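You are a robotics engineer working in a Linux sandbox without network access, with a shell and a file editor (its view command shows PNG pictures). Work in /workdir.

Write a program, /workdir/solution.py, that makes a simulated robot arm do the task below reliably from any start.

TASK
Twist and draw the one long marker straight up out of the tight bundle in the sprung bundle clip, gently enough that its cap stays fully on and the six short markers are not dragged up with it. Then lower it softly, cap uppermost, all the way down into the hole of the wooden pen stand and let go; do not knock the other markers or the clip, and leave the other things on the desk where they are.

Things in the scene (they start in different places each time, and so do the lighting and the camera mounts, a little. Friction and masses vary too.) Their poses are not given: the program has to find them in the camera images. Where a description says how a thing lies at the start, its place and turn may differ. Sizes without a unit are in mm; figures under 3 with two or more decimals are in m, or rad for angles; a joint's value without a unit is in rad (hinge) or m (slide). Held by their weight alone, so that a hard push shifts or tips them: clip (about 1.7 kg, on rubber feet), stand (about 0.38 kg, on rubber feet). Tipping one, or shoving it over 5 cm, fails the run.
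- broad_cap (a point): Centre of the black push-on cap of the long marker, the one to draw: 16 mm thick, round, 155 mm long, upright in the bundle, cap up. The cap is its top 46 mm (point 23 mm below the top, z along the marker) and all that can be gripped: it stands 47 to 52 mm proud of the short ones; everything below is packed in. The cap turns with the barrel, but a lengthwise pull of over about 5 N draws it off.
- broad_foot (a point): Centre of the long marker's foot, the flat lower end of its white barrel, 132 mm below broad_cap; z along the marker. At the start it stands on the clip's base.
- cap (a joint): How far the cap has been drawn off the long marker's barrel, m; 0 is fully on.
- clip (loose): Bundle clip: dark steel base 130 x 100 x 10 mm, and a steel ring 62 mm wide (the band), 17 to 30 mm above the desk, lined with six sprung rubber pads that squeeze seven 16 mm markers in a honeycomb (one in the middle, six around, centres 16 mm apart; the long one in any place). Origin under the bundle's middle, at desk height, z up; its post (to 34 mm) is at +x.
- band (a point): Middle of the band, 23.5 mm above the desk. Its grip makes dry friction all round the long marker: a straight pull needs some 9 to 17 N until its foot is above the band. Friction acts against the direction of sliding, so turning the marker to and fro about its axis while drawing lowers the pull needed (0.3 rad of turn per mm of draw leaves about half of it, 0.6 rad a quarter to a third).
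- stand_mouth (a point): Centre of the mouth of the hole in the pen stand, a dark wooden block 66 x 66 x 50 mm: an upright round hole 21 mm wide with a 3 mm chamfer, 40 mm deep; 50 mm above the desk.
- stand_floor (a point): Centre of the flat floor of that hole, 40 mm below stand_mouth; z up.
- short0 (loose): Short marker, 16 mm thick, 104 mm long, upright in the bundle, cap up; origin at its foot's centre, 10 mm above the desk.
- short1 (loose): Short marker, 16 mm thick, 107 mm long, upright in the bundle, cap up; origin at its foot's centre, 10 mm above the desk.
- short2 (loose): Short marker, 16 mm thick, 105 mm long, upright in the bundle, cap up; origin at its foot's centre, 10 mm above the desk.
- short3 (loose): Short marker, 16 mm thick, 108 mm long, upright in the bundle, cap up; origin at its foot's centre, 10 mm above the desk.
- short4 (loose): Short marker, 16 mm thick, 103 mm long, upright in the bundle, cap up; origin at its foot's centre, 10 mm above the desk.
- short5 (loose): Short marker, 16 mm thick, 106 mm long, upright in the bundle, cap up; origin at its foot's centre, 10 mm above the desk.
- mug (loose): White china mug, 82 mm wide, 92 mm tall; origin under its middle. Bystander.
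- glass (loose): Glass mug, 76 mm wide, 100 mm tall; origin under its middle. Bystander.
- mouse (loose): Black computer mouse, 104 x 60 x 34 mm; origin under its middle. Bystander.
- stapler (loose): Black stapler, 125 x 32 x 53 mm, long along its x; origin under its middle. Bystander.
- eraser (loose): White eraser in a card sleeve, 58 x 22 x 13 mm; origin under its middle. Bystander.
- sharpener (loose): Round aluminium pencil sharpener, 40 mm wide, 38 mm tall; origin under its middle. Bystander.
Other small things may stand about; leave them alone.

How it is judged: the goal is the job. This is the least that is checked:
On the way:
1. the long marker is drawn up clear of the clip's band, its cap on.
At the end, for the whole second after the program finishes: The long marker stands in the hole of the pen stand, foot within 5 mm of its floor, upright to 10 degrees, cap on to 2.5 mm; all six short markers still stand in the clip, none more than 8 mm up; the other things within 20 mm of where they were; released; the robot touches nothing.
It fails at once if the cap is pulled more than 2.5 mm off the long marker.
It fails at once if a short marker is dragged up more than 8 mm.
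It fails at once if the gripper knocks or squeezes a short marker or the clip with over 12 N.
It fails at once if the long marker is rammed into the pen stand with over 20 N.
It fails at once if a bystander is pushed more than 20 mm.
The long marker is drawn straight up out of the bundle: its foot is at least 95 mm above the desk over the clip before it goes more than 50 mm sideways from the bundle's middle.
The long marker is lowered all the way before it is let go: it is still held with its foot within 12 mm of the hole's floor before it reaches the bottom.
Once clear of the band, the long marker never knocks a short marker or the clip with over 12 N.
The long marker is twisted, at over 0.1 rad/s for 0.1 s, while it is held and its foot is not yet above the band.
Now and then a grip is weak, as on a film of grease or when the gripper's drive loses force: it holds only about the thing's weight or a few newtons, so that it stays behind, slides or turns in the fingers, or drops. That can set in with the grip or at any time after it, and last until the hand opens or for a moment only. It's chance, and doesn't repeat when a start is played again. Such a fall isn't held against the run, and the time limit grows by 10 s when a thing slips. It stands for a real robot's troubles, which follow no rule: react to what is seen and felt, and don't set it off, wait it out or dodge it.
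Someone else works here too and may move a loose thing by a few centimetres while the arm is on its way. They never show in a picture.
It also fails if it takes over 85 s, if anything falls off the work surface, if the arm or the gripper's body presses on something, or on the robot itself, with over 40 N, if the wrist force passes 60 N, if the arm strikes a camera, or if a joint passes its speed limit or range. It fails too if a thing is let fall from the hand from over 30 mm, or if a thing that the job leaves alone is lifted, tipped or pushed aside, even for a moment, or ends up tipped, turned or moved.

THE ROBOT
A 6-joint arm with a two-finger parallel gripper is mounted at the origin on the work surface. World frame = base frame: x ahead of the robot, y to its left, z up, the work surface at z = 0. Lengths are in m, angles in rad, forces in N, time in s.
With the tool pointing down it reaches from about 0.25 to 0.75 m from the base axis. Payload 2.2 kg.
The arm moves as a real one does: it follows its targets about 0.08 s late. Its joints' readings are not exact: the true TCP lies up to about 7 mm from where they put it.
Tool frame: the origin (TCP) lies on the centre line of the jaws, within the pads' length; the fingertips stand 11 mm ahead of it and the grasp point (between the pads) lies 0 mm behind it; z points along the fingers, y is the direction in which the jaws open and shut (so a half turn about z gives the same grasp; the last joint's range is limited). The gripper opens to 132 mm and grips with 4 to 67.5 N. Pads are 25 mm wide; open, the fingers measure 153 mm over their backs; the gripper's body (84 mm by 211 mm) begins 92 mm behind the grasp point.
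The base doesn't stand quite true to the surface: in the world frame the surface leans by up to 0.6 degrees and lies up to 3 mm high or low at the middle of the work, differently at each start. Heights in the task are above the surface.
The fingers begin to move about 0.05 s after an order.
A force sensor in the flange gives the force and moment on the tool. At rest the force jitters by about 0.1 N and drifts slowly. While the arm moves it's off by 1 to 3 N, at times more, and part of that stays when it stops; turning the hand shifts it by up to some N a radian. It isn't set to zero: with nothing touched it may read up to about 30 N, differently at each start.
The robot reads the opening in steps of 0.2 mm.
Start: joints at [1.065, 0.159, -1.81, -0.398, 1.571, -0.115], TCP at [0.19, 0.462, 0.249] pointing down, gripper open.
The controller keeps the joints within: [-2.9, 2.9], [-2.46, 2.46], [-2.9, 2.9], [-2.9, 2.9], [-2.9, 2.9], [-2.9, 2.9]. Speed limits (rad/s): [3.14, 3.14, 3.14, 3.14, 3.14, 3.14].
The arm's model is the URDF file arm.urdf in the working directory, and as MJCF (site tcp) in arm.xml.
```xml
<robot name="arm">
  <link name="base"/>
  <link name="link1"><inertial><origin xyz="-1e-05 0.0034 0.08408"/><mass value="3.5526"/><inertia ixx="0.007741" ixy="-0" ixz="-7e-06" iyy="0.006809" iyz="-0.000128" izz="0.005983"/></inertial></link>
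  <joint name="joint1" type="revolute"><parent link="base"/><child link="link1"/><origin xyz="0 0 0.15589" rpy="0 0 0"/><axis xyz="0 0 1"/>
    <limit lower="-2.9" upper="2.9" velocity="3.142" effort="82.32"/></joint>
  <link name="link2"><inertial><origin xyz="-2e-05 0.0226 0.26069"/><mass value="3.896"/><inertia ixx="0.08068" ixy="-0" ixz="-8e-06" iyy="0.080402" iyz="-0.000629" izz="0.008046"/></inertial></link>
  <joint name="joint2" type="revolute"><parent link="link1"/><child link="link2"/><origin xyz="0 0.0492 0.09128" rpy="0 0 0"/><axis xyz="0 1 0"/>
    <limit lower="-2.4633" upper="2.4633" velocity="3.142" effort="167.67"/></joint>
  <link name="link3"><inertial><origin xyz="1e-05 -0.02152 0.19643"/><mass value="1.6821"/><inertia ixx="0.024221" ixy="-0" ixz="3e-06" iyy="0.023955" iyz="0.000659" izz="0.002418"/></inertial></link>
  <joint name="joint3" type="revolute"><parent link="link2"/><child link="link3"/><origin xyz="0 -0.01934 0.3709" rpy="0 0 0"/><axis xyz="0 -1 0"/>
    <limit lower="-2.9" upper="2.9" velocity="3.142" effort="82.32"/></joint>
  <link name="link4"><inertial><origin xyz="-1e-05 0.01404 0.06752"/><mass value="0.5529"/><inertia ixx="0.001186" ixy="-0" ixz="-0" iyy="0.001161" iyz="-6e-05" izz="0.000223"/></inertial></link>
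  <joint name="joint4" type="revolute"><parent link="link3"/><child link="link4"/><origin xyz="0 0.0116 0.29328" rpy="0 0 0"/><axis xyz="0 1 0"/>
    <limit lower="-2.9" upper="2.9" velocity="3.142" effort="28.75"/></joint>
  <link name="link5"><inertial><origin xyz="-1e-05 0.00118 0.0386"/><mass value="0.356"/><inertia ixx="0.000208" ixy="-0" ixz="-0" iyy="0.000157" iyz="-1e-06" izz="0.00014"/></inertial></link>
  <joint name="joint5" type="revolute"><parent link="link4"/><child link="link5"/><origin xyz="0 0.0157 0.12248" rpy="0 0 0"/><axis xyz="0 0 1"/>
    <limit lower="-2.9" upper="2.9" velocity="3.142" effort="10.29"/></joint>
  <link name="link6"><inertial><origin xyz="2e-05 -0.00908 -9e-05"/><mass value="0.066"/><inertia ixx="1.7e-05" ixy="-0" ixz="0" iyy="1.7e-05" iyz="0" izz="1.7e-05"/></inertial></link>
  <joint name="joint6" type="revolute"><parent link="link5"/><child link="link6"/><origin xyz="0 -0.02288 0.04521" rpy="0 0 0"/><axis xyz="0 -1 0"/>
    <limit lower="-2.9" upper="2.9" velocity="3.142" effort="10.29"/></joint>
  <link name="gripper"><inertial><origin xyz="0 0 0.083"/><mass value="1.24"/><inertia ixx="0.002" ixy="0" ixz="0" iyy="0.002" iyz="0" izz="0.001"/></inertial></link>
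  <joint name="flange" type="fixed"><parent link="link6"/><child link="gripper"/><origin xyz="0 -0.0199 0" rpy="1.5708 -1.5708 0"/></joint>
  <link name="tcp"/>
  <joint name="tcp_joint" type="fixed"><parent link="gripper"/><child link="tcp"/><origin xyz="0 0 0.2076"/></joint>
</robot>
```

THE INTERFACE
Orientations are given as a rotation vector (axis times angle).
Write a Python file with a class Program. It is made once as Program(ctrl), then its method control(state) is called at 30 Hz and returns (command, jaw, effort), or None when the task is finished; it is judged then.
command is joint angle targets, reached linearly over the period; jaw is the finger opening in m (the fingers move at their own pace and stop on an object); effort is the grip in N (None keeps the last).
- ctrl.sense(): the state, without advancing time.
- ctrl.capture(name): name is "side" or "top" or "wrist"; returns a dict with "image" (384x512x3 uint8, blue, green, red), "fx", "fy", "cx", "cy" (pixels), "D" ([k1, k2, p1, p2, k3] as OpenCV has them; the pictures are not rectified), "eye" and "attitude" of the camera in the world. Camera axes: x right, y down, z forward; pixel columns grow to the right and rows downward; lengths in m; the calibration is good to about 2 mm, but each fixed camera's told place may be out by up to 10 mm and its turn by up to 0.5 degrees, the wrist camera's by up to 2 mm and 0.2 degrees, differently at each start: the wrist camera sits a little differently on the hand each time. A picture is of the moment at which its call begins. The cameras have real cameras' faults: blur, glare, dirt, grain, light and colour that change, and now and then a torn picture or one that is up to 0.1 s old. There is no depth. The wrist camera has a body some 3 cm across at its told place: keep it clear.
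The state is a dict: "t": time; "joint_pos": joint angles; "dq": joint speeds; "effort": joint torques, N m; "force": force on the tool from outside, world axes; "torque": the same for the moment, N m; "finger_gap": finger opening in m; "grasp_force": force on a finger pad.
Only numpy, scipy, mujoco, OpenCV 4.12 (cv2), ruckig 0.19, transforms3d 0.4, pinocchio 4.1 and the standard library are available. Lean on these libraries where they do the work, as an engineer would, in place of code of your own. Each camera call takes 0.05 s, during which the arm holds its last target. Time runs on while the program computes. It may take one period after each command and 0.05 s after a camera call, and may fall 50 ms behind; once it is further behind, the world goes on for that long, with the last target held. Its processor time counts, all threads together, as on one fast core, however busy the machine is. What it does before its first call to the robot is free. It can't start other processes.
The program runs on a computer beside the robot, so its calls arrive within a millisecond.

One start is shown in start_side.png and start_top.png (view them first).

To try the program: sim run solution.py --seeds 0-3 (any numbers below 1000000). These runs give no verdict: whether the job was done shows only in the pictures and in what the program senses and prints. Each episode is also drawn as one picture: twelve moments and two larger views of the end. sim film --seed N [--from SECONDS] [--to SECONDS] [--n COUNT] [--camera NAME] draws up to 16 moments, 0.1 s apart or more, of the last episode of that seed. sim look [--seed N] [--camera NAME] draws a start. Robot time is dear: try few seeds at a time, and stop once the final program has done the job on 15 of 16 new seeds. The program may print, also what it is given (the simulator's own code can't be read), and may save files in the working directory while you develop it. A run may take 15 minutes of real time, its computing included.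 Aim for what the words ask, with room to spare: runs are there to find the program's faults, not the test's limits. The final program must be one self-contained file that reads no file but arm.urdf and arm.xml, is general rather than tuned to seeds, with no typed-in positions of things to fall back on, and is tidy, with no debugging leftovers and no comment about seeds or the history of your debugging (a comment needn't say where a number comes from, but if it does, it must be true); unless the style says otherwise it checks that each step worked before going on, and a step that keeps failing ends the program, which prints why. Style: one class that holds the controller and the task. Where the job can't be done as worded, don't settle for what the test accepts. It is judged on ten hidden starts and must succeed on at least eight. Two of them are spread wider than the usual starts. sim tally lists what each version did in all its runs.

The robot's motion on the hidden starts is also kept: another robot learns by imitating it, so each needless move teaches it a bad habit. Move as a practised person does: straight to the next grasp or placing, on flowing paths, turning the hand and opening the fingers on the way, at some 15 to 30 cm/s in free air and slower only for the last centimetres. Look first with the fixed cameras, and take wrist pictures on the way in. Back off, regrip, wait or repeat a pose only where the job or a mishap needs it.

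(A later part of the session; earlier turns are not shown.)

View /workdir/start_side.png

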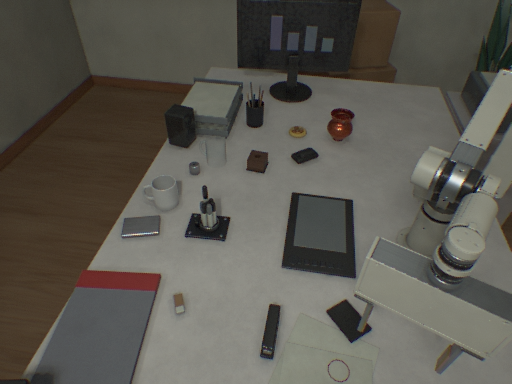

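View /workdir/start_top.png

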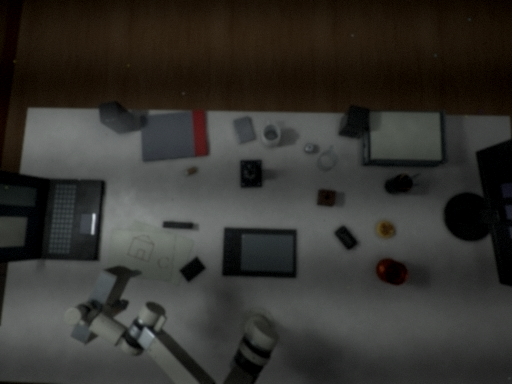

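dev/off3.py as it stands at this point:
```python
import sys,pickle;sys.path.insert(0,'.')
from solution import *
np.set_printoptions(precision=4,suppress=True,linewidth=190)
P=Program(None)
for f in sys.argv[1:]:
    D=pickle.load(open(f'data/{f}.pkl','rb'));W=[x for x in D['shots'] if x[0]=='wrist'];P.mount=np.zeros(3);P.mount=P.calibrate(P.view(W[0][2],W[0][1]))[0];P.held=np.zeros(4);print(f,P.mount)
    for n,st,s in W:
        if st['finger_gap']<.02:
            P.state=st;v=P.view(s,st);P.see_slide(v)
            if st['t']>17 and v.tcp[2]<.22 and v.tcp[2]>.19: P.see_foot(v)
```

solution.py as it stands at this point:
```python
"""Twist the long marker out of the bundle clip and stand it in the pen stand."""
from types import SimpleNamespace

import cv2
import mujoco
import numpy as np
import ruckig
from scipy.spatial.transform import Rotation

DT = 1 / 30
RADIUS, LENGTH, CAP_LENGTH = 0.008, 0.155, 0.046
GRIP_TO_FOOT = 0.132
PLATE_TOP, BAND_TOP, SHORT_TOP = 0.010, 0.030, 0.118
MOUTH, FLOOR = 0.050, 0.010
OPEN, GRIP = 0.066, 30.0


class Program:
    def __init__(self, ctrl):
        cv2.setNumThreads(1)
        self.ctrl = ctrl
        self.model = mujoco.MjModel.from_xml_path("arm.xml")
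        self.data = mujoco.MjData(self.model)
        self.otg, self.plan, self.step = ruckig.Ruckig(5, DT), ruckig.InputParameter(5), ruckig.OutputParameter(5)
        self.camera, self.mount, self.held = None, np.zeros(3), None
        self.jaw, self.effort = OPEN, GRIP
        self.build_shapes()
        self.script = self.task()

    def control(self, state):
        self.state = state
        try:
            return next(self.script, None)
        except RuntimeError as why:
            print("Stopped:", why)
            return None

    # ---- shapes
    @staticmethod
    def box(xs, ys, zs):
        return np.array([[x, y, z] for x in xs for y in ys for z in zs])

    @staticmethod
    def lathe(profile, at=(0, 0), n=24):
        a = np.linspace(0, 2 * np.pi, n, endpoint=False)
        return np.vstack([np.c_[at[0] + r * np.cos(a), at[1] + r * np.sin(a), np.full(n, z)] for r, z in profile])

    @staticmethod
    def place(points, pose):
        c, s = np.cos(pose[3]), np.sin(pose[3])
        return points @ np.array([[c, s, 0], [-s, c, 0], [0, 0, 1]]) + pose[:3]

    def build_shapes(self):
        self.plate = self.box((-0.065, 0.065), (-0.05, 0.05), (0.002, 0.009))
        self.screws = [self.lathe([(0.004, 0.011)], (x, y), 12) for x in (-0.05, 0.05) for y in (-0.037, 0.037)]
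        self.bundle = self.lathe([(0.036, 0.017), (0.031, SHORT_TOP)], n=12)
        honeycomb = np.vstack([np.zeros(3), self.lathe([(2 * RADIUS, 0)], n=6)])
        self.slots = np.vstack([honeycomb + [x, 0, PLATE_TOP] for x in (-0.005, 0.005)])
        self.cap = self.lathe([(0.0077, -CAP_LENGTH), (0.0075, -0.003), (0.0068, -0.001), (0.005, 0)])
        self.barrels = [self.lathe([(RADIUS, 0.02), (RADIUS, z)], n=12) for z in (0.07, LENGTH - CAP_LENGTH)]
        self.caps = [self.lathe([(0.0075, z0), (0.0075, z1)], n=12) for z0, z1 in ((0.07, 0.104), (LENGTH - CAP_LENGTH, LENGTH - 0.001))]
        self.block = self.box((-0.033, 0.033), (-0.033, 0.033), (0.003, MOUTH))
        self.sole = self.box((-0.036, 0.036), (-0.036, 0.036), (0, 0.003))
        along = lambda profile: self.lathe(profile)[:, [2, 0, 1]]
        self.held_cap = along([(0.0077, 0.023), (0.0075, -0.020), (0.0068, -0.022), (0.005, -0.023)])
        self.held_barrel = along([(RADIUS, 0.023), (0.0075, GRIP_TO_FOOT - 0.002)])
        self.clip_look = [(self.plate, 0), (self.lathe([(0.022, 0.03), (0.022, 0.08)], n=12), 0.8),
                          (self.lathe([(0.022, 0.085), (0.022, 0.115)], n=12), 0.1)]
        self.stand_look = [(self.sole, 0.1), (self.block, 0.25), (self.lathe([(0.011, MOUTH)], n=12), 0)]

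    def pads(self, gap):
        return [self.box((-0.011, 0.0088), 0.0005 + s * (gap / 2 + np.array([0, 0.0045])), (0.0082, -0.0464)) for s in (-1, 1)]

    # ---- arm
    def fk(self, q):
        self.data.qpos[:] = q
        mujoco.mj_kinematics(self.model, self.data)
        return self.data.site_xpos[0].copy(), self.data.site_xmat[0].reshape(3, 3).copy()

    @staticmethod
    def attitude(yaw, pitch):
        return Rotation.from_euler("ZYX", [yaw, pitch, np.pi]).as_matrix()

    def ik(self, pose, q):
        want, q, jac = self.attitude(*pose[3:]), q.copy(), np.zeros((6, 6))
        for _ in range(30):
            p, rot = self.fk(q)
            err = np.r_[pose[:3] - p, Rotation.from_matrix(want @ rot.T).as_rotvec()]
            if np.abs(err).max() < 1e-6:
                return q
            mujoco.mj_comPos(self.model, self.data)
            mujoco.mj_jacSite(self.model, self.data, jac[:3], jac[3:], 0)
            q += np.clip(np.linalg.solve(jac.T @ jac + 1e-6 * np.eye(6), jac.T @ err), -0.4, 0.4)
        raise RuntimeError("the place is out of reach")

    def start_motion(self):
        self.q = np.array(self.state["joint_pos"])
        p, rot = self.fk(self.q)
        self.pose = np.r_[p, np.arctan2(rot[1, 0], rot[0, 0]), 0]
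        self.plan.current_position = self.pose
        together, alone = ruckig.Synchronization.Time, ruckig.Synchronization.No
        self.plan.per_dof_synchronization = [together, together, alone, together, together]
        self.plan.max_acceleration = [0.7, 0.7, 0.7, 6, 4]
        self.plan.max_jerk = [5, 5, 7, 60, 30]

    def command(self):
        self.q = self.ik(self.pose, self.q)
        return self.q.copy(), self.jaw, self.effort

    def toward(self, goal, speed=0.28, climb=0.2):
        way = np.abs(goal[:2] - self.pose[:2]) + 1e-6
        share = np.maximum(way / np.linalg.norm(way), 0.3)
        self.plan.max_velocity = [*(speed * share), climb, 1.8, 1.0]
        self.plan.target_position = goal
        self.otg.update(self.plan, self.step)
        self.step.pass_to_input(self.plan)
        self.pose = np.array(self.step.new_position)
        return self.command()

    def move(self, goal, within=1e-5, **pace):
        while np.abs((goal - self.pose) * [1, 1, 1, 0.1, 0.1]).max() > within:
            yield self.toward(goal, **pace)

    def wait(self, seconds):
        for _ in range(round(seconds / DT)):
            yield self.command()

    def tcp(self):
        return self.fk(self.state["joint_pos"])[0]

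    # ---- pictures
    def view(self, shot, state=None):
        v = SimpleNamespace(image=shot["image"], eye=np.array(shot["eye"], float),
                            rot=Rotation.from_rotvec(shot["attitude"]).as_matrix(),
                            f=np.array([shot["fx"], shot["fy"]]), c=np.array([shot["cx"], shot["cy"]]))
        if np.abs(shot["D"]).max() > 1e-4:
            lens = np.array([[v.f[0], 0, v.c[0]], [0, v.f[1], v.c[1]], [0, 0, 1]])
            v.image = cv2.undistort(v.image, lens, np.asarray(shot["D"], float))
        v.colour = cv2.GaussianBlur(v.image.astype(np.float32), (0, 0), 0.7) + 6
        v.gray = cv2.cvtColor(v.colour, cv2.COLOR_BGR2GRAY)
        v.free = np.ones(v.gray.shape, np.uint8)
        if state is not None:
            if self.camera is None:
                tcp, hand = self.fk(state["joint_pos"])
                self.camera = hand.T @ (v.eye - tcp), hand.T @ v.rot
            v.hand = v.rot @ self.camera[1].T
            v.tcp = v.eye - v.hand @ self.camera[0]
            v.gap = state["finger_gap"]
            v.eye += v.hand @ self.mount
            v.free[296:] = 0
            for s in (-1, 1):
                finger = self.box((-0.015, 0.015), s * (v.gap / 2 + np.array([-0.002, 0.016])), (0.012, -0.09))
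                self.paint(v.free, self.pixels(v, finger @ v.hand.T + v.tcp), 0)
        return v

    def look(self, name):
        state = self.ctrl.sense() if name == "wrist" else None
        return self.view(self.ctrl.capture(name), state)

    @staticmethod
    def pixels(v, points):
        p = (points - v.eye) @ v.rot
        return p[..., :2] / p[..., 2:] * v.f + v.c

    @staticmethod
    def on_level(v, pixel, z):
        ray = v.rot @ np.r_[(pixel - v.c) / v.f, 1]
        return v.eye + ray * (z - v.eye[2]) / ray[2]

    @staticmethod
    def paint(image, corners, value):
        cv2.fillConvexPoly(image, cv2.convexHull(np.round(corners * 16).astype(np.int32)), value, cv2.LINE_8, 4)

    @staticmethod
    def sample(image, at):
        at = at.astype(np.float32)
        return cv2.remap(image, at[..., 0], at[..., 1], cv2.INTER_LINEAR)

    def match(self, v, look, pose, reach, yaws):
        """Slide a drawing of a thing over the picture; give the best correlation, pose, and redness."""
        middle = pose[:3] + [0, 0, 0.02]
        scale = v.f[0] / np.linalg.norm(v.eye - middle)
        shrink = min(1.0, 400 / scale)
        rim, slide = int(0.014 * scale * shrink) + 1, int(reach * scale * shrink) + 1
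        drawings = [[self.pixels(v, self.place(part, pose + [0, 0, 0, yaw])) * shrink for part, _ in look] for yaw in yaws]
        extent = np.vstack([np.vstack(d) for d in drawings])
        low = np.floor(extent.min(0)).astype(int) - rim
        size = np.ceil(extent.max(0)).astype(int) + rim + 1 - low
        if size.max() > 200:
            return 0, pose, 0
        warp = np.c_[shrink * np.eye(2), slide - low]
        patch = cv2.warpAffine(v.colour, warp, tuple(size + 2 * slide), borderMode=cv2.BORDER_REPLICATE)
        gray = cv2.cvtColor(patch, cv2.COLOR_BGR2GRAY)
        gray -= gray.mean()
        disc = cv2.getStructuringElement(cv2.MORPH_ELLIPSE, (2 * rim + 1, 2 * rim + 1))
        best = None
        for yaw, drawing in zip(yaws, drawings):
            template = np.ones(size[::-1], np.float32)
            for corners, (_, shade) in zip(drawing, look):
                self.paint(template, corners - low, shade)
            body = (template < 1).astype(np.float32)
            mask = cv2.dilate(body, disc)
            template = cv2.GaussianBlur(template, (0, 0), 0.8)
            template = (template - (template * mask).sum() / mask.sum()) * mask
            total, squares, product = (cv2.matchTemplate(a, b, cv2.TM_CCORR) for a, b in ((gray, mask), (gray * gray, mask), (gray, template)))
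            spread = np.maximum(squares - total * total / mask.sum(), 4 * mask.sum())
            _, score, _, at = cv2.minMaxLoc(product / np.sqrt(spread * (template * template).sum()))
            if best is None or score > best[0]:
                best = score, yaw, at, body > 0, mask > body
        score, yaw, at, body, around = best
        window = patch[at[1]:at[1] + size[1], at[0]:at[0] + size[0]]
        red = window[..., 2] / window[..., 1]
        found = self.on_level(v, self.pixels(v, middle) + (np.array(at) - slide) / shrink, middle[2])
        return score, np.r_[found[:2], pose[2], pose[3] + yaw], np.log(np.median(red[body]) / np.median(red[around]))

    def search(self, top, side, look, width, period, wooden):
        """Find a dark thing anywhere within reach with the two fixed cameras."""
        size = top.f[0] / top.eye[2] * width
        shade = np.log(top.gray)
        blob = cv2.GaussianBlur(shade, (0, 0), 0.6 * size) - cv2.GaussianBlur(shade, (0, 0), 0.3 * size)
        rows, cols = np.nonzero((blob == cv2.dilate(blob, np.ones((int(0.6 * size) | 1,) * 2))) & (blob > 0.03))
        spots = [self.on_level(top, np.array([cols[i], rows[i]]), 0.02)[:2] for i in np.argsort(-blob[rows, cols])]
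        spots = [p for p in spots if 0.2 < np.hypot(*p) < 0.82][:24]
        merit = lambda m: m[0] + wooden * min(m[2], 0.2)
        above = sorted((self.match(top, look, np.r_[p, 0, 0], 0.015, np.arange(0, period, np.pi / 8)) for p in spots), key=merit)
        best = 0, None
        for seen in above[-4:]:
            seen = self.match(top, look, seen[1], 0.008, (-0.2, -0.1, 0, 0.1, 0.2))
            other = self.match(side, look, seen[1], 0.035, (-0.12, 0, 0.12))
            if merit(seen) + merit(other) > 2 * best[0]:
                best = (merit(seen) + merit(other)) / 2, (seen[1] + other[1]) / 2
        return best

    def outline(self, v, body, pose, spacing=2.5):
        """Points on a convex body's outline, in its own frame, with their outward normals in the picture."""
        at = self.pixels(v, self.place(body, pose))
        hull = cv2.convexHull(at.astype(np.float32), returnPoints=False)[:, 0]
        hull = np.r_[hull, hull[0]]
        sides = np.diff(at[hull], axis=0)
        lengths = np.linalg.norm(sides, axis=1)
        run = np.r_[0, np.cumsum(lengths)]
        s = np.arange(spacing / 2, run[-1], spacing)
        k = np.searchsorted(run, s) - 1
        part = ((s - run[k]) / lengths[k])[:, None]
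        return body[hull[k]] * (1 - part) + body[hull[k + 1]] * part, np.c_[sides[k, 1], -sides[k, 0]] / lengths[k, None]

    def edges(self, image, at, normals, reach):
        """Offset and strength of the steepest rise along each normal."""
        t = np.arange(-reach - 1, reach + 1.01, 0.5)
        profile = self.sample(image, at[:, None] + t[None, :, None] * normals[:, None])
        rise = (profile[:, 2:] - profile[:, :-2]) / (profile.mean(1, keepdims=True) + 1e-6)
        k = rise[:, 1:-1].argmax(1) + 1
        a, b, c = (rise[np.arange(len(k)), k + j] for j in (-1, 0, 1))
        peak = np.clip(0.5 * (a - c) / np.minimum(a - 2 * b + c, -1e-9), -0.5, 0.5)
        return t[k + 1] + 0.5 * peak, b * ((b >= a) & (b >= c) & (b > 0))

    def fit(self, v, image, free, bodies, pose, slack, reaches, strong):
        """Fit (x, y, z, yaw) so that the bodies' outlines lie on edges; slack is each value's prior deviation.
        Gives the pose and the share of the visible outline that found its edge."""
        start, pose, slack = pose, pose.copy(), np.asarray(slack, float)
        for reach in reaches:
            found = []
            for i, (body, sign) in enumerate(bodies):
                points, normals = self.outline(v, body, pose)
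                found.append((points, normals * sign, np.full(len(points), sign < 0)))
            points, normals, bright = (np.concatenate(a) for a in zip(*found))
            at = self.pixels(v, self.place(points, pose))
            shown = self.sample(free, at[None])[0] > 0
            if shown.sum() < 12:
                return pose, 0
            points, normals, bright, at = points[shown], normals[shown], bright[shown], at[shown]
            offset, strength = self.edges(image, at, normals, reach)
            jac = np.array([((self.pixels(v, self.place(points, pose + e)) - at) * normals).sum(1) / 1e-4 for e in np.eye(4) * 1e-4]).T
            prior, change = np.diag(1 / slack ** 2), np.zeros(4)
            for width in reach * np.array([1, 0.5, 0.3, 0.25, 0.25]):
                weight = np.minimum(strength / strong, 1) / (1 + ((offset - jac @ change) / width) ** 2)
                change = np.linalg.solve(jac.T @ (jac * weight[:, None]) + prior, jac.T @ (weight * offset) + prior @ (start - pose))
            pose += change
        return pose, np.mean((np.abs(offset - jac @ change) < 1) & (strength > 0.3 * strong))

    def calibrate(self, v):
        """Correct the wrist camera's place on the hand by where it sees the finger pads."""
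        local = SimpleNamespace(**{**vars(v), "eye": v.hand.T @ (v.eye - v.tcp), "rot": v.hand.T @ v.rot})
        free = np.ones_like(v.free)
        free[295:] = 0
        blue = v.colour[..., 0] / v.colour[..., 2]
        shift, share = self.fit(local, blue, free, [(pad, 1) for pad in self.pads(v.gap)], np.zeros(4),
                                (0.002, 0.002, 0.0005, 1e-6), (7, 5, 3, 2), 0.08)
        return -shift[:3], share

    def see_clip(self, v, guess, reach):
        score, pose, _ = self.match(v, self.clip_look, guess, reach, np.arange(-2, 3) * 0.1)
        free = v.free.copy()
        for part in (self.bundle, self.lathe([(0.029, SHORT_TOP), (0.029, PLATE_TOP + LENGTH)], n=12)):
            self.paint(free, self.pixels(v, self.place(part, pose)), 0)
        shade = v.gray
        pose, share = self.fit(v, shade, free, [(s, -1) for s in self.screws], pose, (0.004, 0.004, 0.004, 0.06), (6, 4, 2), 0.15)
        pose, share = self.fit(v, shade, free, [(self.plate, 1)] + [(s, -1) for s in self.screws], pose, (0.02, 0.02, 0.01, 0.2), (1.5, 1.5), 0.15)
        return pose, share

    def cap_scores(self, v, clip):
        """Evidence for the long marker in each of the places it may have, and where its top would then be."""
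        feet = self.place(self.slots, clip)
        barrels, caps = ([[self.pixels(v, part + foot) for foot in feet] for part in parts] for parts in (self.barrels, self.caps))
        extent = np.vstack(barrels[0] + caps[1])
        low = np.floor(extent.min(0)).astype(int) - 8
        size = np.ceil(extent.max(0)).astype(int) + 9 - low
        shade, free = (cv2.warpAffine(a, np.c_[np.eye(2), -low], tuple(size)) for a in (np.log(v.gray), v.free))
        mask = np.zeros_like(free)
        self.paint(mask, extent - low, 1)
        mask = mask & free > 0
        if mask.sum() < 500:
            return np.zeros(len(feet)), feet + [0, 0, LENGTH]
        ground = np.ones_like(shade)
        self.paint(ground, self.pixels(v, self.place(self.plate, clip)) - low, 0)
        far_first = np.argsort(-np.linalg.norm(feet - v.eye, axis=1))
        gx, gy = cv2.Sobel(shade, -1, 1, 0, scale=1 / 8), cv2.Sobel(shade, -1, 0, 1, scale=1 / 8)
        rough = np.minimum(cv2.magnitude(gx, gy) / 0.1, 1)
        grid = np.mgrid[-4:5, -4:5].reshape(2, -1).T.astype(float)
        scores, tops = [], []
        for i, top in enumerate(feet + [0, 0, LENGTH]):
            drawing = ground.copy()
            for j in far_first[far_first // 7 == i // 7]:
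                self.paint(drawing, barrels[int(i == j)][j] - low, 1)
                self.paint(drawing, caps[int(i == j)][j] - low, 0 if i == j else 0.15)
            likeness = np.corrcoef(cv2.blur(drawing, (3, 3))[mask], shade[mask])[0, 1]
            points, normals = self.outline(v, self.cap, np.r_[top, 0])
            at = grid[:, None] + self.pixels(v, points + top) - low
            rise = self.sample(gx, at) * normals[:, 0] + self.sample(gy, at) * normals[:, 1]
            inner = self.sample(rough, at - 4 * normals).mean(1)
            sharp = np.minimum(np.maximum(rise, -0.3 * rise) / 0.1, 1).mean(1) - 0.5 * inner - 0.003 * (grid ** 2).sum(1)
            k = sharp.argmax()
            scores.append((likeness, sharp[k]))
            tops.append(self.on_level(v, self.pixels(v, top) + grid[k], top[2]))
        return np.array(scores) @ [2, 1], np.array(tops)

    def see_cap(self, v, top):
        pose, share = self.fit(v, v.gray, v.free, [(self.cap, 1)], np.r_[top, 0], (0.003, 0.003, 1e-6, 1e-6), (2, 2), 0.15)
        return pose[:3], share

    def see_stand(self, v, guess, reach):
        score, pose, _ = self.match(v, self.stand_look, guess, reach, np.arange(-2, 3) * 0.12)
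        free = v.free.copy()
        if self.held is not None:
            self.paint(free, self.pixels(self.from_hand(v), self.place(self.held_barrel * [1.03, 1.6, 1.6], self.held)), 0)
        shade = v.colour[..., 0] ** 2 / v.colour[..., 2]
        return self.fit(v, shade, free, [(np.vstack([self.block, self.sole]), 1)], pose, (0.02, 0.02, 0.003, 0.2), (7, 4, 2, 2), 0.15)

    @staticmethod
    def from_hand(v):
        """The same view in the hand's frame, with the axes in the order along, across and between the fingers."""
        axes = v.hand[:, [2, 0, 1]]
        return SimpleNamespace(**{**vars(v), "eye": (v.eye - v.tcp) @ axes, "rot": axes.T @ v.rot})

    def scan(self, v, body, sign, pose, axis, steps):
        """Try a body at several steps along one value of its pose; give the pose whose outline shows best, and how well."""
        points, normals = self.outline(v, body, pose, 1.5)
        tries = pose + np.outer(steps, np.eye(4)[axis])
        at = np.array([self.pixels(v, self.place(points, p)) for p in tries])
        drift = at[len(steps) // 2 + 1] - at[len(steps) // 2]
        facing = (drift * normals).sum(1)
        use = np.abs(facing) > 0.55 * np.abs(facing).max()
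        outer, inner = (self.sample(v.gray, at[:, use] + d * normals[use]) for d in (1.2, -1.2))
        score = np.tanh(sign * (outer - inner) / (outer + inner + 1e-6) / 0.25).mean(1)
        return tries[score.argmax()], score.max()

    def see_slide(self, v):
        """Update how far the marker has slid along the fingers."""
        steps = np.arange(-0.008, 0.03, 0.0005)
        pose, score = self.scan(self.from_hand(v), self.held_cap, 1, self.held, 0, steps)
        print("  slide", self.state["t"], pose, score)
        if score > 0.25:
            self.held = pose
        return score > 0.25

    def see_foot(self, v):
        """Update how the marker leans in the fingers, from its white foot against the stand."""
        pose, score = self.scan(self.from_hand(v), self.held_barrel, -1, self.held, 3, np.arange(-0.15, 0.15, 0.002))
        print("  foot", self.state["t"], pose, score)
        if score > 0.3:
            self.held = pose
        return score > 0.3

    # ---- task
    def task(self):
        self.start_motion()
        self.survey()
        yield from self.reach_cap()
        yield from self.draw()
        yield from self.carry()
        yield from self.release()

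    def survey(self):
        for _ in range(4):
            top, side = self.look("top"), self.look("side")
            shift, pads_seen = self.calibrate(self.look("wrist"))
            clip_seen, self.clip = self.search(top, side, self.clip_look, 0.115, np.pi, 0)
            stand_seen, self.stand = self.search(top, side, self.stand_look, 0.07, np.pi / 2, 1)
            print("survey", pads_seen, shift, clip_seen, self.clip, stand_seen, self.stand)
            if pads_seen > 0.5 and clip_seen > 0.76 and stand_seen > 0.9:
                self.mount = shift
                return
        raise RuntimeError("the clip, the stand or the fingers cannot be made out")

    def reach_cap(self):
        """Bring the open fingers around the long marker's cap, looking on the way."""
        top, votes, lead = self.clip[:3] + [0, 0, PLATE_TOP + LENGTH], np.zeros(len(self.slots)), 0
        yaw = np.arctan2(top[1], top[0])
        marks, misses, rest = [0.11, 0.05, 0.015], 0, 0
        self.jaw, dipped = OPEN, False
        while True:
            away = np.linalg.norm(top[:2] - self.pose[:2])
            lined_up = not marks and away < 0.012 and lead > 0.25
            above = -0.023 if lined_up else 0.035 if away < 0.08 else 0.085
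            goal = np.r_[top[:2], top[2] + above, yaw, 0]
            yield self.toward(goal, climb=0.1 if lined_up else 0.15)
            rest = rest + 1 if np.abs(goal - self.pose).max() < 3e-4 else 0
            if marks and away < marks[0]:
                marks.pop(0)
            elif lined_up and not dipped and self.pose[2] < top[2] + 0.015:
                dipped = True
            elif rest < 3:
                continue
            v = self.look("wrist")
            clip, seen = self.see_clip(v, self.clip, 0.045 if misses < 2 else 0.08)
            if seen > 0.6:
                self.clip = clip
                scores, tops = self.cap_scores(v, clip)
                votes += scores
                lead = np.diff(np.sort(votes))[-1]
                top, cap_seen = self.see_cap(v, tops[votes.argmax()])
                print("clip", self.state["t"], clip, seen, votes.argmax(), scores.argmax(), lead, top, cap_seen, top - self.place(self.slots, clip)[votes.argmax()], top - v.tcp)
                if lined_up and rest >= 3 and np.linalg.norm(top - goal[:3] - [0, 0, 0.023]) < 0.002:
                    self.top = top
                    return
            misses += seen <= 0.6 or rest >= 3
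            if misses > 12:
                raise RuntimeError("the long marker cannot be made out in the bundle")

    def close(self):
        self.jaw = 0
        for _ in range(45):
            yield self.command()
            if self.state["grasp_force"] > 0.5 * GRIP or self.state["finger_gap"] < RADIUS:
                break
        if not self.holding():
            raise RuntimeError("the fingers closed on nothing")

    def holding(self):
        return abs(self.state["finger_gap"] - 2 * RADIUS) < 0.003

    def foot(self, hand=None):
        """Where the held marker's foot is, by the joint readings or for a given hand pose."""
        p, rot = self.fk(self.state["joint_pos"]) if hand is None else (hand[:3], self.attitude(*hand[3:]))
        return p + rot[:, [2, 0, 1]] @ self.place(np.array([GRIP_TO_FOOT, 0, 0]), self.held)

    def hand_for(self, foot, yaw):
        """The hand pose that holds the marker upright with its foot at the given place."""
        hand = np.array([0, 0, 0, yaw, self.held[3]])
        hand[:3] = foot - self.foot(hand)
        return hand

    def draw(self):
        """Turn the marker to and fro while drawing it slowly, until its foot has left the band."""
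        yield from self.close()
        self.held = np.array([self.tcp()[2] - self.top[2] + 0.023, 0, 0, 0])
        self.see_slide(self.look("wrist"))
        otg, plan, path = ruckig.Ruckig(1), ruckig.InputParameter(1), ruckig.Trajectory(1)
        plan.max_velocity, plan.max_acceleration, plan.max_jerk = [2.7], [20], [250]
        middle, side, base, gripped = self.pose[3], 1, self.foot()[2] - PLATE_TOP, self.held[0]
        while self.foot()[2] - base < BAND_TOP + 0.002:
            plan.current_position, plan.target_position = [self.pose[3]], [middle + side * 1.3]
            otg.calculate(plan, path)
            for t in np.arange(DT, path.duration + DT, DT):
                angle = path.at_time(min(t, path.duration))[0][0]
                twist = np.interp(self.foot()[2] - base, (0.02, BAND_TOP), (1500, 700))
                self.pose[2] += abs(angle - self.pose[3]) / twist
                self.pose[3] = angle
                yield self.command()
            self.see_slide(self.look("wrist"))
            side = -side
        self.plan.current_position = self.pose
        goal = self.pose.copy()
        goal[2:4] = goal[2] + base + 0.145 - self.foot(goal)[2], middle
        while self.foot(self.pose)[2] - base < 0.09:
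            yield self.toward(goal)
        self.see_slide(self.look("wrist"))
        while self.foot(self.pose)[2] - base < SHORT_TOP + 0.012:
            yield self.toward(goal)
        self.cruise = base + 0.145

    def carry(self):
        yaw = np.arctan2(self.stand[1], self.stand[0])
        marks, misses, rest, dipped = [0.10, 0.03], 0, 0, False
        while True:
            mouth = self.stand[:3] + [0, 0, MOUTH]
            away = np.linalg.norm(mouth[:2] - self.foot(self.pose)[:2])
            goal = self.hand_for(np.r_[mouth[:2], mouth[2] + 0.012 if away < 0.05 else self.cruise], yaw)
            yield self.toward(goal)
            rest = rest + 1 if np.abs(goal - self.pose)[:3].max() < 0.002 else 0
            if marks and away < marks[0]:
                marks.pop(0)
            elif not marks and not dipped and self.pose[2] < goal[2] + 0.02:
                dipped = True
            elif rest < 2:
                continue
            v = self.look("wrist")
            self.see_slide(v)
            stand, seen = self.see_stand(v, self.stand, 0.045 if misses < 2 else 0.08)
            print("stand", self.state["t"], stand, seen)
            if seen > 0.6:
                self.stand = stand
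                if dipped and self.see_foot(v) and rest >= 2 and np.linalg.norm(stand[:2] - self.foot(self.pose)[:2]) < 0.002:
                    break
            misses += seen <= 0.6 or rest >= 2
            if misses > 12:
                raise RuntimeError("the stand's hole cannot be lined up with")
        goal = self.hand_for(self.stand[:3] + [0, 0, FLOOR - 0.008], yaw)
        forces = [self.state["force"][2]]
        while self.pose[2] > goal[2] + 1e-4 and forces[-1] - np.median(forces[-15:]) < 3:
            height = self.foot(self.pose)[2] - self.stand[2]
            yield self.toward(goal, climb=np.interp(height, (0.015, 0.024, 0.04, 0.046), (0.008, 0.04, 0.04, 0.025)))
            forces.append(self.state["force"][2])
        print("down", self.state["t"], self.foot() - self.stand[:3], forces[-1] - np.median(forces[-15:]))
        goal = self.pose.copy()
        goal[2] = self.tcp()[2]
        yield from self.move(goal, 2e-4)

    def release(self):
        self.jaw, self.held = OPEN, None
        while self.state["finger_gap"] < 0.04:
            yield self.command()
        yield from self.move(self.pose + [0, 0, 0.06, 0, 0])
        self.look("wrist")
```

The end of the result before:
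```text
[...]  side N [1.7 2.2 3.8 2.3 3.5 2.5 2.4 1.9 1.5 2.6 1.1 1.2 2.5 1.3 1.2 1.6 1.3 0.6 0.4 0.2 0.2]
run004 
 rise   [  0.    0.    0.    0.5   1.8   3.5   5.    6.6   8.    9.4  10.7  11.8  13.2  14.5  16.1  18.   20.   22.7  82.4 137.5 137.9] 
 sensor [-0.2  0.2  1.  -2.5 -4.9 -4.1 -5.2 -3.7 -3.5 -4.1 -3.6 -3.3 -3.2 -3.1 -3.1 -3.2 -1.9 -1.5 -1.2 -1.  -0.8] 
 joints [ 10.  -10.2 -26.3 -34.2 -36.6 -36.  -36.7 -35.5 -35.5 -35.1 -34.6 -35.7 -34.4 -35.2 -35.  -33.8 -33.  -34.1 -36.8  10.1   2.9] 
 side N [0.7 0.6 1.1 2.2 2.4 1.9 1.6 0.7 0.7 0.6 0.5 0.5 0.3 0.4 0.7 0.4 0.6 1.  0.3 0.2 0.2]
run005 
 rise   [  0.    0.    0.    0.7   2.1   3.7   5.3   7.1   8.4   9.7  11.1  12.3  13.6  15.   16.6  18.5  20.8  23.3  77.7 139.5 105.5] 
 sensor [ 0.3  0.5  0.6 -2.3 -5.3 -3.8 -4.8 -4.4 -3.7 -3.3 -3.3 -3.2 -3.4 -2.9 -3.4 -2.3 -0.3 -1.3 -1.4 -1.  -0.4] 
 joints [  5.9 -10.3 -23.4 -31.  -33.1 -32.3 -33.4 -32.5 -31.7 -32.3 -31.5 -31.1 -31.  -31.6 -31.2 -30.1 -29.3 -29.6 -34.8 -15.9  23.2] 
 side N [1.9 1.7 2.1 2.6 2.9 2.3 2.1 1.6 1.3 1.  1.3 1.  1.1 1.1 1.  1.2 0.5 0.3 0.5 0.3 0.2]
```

```bash
cd /workdir; python - <<'E'
s=open('solution.py').read()
s=s.replace("0.0005 + s * (gap","s * (gap").replace("self.box((-0.065, 0.065), (-0.05, 0.05), (0.002, 0.009))","self.box((-0.0645, 0.0645), (-0.0495, 0.0495), (0.002, 0.009))")
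# masked match
s=s.replace("def match(self, v, look, pose, reach, yaws):","def match(self, v, look, pose, reach, yaws):")
s=s.replace("shrink = min(1.0, 400 / scale)","shrink = min(1.0, 380 / scale)")
s=s.replace('''        gray -= gray.mean()
''','''        free = cv2.warpAffine(v.free, warp, tuple(size + 2 * slide)).astype(np.float32)
        gray = (gray - gray.mean()) * free
        correlate = lambda a, b: cv2.matchTemplate(a, b, cv2.TM_CCORR)
''')
a=s.index("            template = (template - (template * mask)");b=s.index("            if best is None or score")
s=s[:a]+'''            template *= mask
            weights = mask, template, template * template
            count, t1, t2 = (w.sum() for w in weights) if free.all() else (correlate(free, w) for w in weights)
            count = np.maximum(count, 1)
            g1, g2, both = correlate(gray, mask), correlate(gray * gray, mask), correlate(gray, template)
            spread = np.maximum(g2 - g1 * g1 / count, 4 * count) * np.maximum(t2 - t1 * t1 / count, 0.04 * mask.sum())
            _, score, _, at = cv2.minMaxLoc(((both - g1 * t1 / count) / np.sqrt(spread)).astype(np.float32))
'''+s[b:]
s=s.replace('''        rise = (profile[:, 2:] - profile[:, :-2]) / (profile.mean(1, keepdims=True) + 1e-6)
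''','''        rise = (profile[:, 2:] - profile[:, :-2]) / (cv2.blur(profile, (13, 1), borderType=cv2.BORDER_REPLICATE)[:, 1:-1] + profile.mean(1, keepdims=True) + 1e-6) * 2
''') if 0 else s
a=s.index("    def see_stand");b=s.index("    @staticmethod\n    def from_hand")
s=s[:a]+'''    def see_stand(self, v, guess, reach):
        if self.held is not None:
            self.paint(v.free, self.pixels(self.from_hand(v), self.place(self.held_barrel * [1.03, 1.6, 1.6], self.held)), 0)
        pose = self.match(v, self.stand_look, guess, reach, (-0.15, 0, 0.15))[1]
        shade = v.colour[..., 0] ** 2 / v.colour[..., 2]
        body = [(np.vstack([self.block, self.sole]), 1)]
        fits = [self.fit(v, shade, v.free, body, start, (0.02, 0.02, 0.003, 0.2), (6, 3, 2, 2), 0.15) for start in (pose, guess)]
        return max(fits, key=lambda f: f[1])

'''+s[b:]
s=s.replace("guess, reach, np.arange(-2, 3) * 0.1)","guess, reach, (-0.1, 0, 0.1))")
a=s.index("    def draw(self)")
s=s[:a]+'''    def grip(self, top):
        """Close on the cap, whose top is at the given height, and see how it lies in the fingers."""
        yield from self.close()
        self.held = np.array([self.tcp()[2] - top + 0.023, 0, 0, 0])
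        self.see_slide(self.look("wrist"))

    def draw(self):
        """Turn the marker to and fro while drawing it slowly, until its foot has left the band."""
        rest = self.state["force"][2]
        yield from self.grip(self.top[2])
        otg, plan, path = ruckig.Ruckig(1), ruckig.InputParameter(1), ruckig.Trajectory(1)
        plan.max_velocity, plan.max_acceleration, plan.max_jerk = [2.7], [22], [300]
        middle, side, base, gripped = self.pose[3], 1, self.foot()[2] - PLATE_TOP, self.held[0]
        due, pull, regrips = self.tcp()[2], 0, 0
        for _ in range(40):
            plan.current_position, plan.target_position = [self.pose[3]], [middle + side * 1.3]
            otg.calculate(plan, path)
            for t in np.arange(DT, path.duration + DT / 2, DT):
                angle, z = path.at_time(min(t, path.duration))[0][0], self.tcp()[2]
                pull += 0.15 * (rest - self.state["force"][2] - pull)
                rise = abs(angle - self.pose[3]) / np.interp(self.foot()[2] - base, (0.02, BAND_TOP), (1400, 700))
                rise *= np.interp(pull, (4, 6.5), (1, 0.4))
                due = np.clip(due + rise, z - 0.0005, z + 0.001)
                self.pose[2] += rise * max(due - z, 0) / 0.0005
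                self.pose[3] = angle
                yield self.command()
            self.see_slide(self.look("wrist"))
            self.plan.current_position = self.pose
            side, height, slipped = -side, self.foot()[2] - base, self.held[0] - gripped
            if height > BAND_TOP + 0.001:
                break
            if slipped > (0.003 if height < BAND_TOP - 0.003 else 0.007):
                print("The marker slips in the fingers; gripping it again.")
                regrips += 1
                if regrips > 4:
                    raise RuntimeError("the marker keeps slipping in the fingers")
                top, self.jaw = self.foot()[2] + LENGTH, 0.036
                yield from self.wait(0.15)
                yield from self.move(np.r_[self.pose[:2], top - 0.023, self.pose[3:]])
                yield from self.grip(top)
                gripped, due = self.held[0], self.tcp()[2]
        else:
            raise RuntimeError("the marker does not come out of the band")
        goal = self.pose.copy()
        goal[2:4] = goal[2] + base + 0.145 - self.foot(goal)[2], middle
        while self.foot(self.pose)[2] - base < 0.10:
            yield self.toward(goal)
        self.see_slide(self.look("wrist"))
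        goal[2] += base + 0.145 - self.foot(goal)[2]
        while self.foot(self.pose)[2] - base < SHORT_TOP + 0.012:
            yield self.toward(goal)
        self.cruise = base + 0.145

    def carry(self, yaw):
        """Bring the foot to just above the stand's hole, looking on the way."""
        marks, misses, rest, dipped = [0.10, 0.03], 0, 0, False
        while True:
            mouth = self.stand[:3] + [0, 0, MOUTH]
            foot = self.foot(self.pose)
            away = np.linalg.norm(mouth[:2] - foot[:2])
            goal = self.hand_for(np.r_[mouth[:2], mouth[2] + 0.009 if away < 0.05 else self.cruise], yaw)
            yield self.toward(goal)
            rest = rest + 1 if np.abs(goal - self.pose)[:3].max() < 0.002 else 0
            if marks and away < marks[0]:
                marks.pop(0)
            elif not marks and not dipped and self.pose[2] < goal[2] + 0.025:
                dipped = True
            elif rest < 2:
                continue
            v = self.look("wrist")
            self.see_slide(v)
            stand, seen = self.see_stand(v, self.stand, 0.05 if misses < 2 else 0.08)
            print("stand", self.state["t"], stand, seen)
            if seen > 0.7:
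                self.stand = stand
                if dipped and self.see_foot(v) and rest >= 2 and np.linalg.norm(stand[:2] - self.foot(self.pose)[:2]) < 0.002:
                    return
            misses += seen <= 0.7 or rest >= 2
            if misses > 12:
                raise RuntimeError("the stand's hole cannot be lined up with")

    def lower(self, yaw):
        """Lower the marker until it touches; say whether it then stands on the floor of the hole."""
        goal = self.hand_for(self.stand[:3] + [0, 0, FLOOR - 0.007], yaw)
        forces = [self.state["force"][2]]
        while self.pose[2] > goal[2] + 1e-4 and forces[-1] - np.median(forces[-20:]) < 2.8:
            height = self.foot(self.pose)[2] - self.stand[2]
            yield self.toward(goal, climb=np.interp(height, (0.0135, 0.022, 0.040, 0.045), (0.009, 0.04, 0.04, 0.02)))
            forces.append(self.state["force"][2])
        print("down", self.state["t"], self.foot() - self.stand[:3], forces[-1] - np.median(forces[-20:]))
        self.pose[2] = self.tcp()[2]
        self.plan.current_position, self.plan.current_velocity, self.plan.current_acceleration = self.pose, np.zeros(5), np.zeros(5)
        yield self.command()
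        v = self.look("wrist")
        self.see_slide(v)
        stand, seen = self.see_stand(v, self.stand, 0.05)
        print("bottom", stand, seen)
        if seen > 0.7 and np.linalg.norm(stand[:2] - self.stand[:2]) > 0.008:
            self.stand = stand
        foot = self.foot() - self.stand[:3]
        if foot[2] < FLOOR + 0.007 and np.linalg.norm(foot[:2]) < 0.008:
            return True
        print("The marker met the stand short of the floor; trying again.")
        yield from self.move(self.pose + [0, 0, MOUTH + 0.012 - foot[2], 0, 0], 0.002)
        return False

    def release(self):
        self.jaw, self.held = OPEN, None
        while self.state["finger_gap"] < 0.04:
            yield self.command()
        yield from self.move(self.pose + [0, 0, 0.06, 0, 0])
        self.look("wrist")
'''
s=s.replace('''        yield from self.carry()
        yield from self.release()
''','''        yaw = np.arctan2(self.stand[1], self.stand[0])
        for _ in range(4):
            yield from self.carry(yaw)
            if (yield from self.lower(yaw)):
                break
        else:
            raise RuntimeError("the marker does not go into the hole")
        yield from self.release()
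''')
open('solution.py','w').write(s)
E
cat > dev/off4.py <<'E'
import sys,pickle,time,io,contextlib;sys.path.insert(0,'.')
from solution import *
np.set_printoptions(precision=1,suppress=True,linewidth=190)
for f in sys.argv[1:]:
    P=Program(None);D=pickle.load(open(f'data/{f}.pkl','rb'));sh=D['shots'];g=lambda n:[x for x in sh if x[0]==n];W=g('wrist')
    P.mount=P.calibrate(P.view(W[0][2],W[0][1]))[0];t=time.time()
    top,side=P.view(g('top')[0][2]),P.view(g('side')[0][2]);sc,s0=P.search(top,side,P.stand_look,.07,np.pi/2,1);sc2,c=P.search(top,side,P.clip_look,.115,np.pi,0);print(f,sc,sc2,time.time()-t)
    for n,st,s in W[1:6]:
        t=time.time();v=P.view(s,st);c,k=P.see_clip(v,c,.045);a,tops=P.cap_scores(v,c);cap=P.see_cap(v,tops[a.argmax()])[0];print('   C',c*1e3,'%.2f'%k,a.argmax(),(cap-P.place(P.slots,c)[a.argmax()])[:2]*1e3,'%.0fms'%(1e3*(time.time()-t)))
    for n,st,s in W:
        t=time.time();v=P.view(s,st)
        if st['t']>10 and np.linalg.norm(v.tcp[:2]-s0[:2])<.16:
            P.held=np.zeros(4);r,k=P.see_stand(v,s0+[.02,.02,0,0],.05);print('   %.2f'%st['t'],r*1e3,'%.2f'%k,'%.0fms'%(1e3*(time.time()-t)))
E
python dev/off4.py run00{0,1,2,3,4,5}
```

```text
run000 1.1015906 0.8742639 0.5059690475463867
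   C [ 555.1  249.3    9.5 2554.4] 0.88 8 [ 0.8 -0.7] 39ms
   C [ 554.7  249.1    9.4 2553.9] 0.77 13 [-0.2 -1.6] 40ms
   C [ 554.9  249.     9.3 2556.4] 0.82 8 [ 0.6 -0.9] 41ms
   C [ 554.6  249.3    8.5 2558.8] 0.96 8 [ 0.5 -1.3] 36ms
   C [ 554.6  249.2    7.7 2559.5] 0.97 8 [ 0.2 -1.2] 43ms
   18.53 [ 560.9 -106.4   -1.1  266.4] 0.93 21ms
   18.85 [ 560.9 -104.5    1.6  269.7] 0.96 20ms
   19.40 [ 560.8 -103.9    2.4  272.8] 0.99 21ms
   19.65 [ 560.9 -103.8    2.4  271.7] 0.99 21ms
   21.87 [ 561.  -104.     2.7  273. ] 0.97 22ms
   23.02 [ 561.  -103.9    2.8  273.2] 0.98 25ms
run001 1.0165925 0.9162826 0.4672973155975342
   C [ 554.4 -292.8    2.6  534. ] 0.89 4 [0.7 0.9] 44ms
   C [ 554.4 -293.1    2.9  529.9] 0.97 4 [-0.2  1.6] 40ms
   C [ 554.2 -292.8    4.   534.6] 0.99 6 [ 1.  -0.1] 42ms
   C [ 555.8 -293.1    3.   534.8] 0.83 4 [ 0.3 -0.5] 38ms
   C [ 554.3 -292.9    3.4  535.6] 0.98 4 [ 1.2 -0.2] 40ms
   21.35 [ 652.   289.6   -1.1 -105. ] 0.96 25ms
   21.60 [ 652.7  288.9   -0.2 -105.2] 0.99 27ms
   22.18 [ 652.9  288.     0.4 -110.4] 0.95 25ms
   22.43 [ 653.   288.     0.6 -111. ] 0.96 28ms
   26.88 [ 653.   288.     1.  -111.1] 0.88 30ms
   28.00 [ 653.   288.     0.6 -111. ] 0.95 28ms
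run002 1.131748777627945 0.9157303 0.5609548091888428
   C [ 560.4  142.1    1.5 2640.2] 0.94 7 [ 0.1 -2. ] 46ms
   C [ 560.2  142.8    5.  2639.6] 0.91 7 [-0.9  0.6] 41ms
   C [ 560.   143.     3.5 2642.7] 0.93 7 [-1.2  0.2] 42ms
   C [ 559.8  143.4    3.  2645.1] 0.96 7 [-0.8 -0.6] 46ms
   C [ 559.8  143.5    3.  2645.5] 0.98 7 [-0.4 -1. ] 51ms
   20.22 [ 618.1 -146.    -2.2 1022.6] 0.83 29ms
   20.60 [ 617.5 -135.5   -0.9 1026.5] 0.94 26ms
   21.05 [ 617.5 -134.6    0.7 1030.8] 0.90 26ms
   21.27 [ 640.2 -148.     1.4 1290.7] 0.21 26ms
   21.72 [ 634.3 -143.8    1.1 1033.1] 0.91 26ms
   25.73 [ 634.2 -143.7    1.1 1032. ] 0.91 26ms
run003 1.0150805 0.8973446 0.574725866317749
   C [ 625.6 -112.2    2.2   91.6] 0.81 4 [-2.   1.2] 44ms
   C [ 625.9 -113.     3.7   89.2] 0.80 4 [-1.  -0.5] 41ms
   C [ 625.4 -112.1    3.4   88.5] 0.87 4 [-1.  -0.2] 42ms
   C [ 625.2 -111.6    3.5   96.9] 0.96 4 [-0.6 -0.7] 45ms
   C [ 625.3 -111.7    3.1   96.1] 0.99 4 [-0.7 -0.6] 45ms
   20.06 [ 590.9  251.5   -1.8 -405.6] 0.92 27ms
   20.41 [ 579.4  272.2    0.  -405. ] 0.87 26ms
   20.89 [ 579.9  271.7    0.5 -410.2] 0.94 26ms
   21.14 [ 605.9  260.3    1.3 -412. ] 0.34 26ms
   25.06 [ 610.9  258.1    1.  -407.1] 0.30 27ms
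run004 1.1236364364624023 0.8657894 0.5607032775878906
   C [ 499.3  233.1    1.4 2634.2] 0.94 13 [-0.6  0.5] 48ms
   C [ 499.1  233.9    5.8 2631.3] 0.93 13 [-1.5 -1.3] 49ms
   C [ 499.1  234.3    6.2 2634.9] 0.88 13 [ 1.7 -0. ] 48ms
   C [ 498.6  234.     4.2 2636.6] 0.95 13 [1.5 0.4] 44ms
   C [ 498.6  233.9    3.7 2636.8] 0.97 13 [1.1 0.4] 45ms
   19.09 [ 495.  -186.5   -1.1 1174.1] 0.96 24ms
   19.44 [ 495.  -184.6    0.9 1171.5] 0.96 24ms
   19.89 [ 494.7 -184.     1.3 1178. ] 0.96 24ms
   20.14 [ 494.7 -183.9    1.5 1177.8] 0.99 25ms
   20.39 [ 494.8 -183.9    1.5 1178.7] 0.98 25ms
   22.31 [ 494.6 -183.9    1.3 1178.4] 0.98 25ms
run005 1.0557896 0.896783 0.5255701541900635
   C [ 615.6  -70.2    2.6 2870.1] 0.74 10 [-0.5  0.5] 52ms
   C [ 615.1  -70.     5.1 2875.2] 0.89 10 [0.  0.8] 49ms
   C [ 615.2  -69.8    3.4 2878.6] 0.99 10 [-0.3 -0.4] 52ms
   C [ 615.1  -69.6    2.9 2880.6] 1.00 10 [ 0.6 -1.8] 52ms
   C [ 615.2  -69.6    2.5 2880. ] 0.99 10 [ 0.3 -1.4] 47ms
   19.43 [ 653.1  113.9   -4.1 1028.1] 0.95 26ms
   19.74 [ 653.8  112.8   -1.5 1028.7] 0.97 25ms
   20.16 [ 654.3  111.8    0.9 1018.7] 0.95 25ms
   20.57 [ 654.4  111.9    2.  1018.5] 0.94 25ms
   24.36 [ 654.4  111.8    1.8 1018.7] 0.95 24ms
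```

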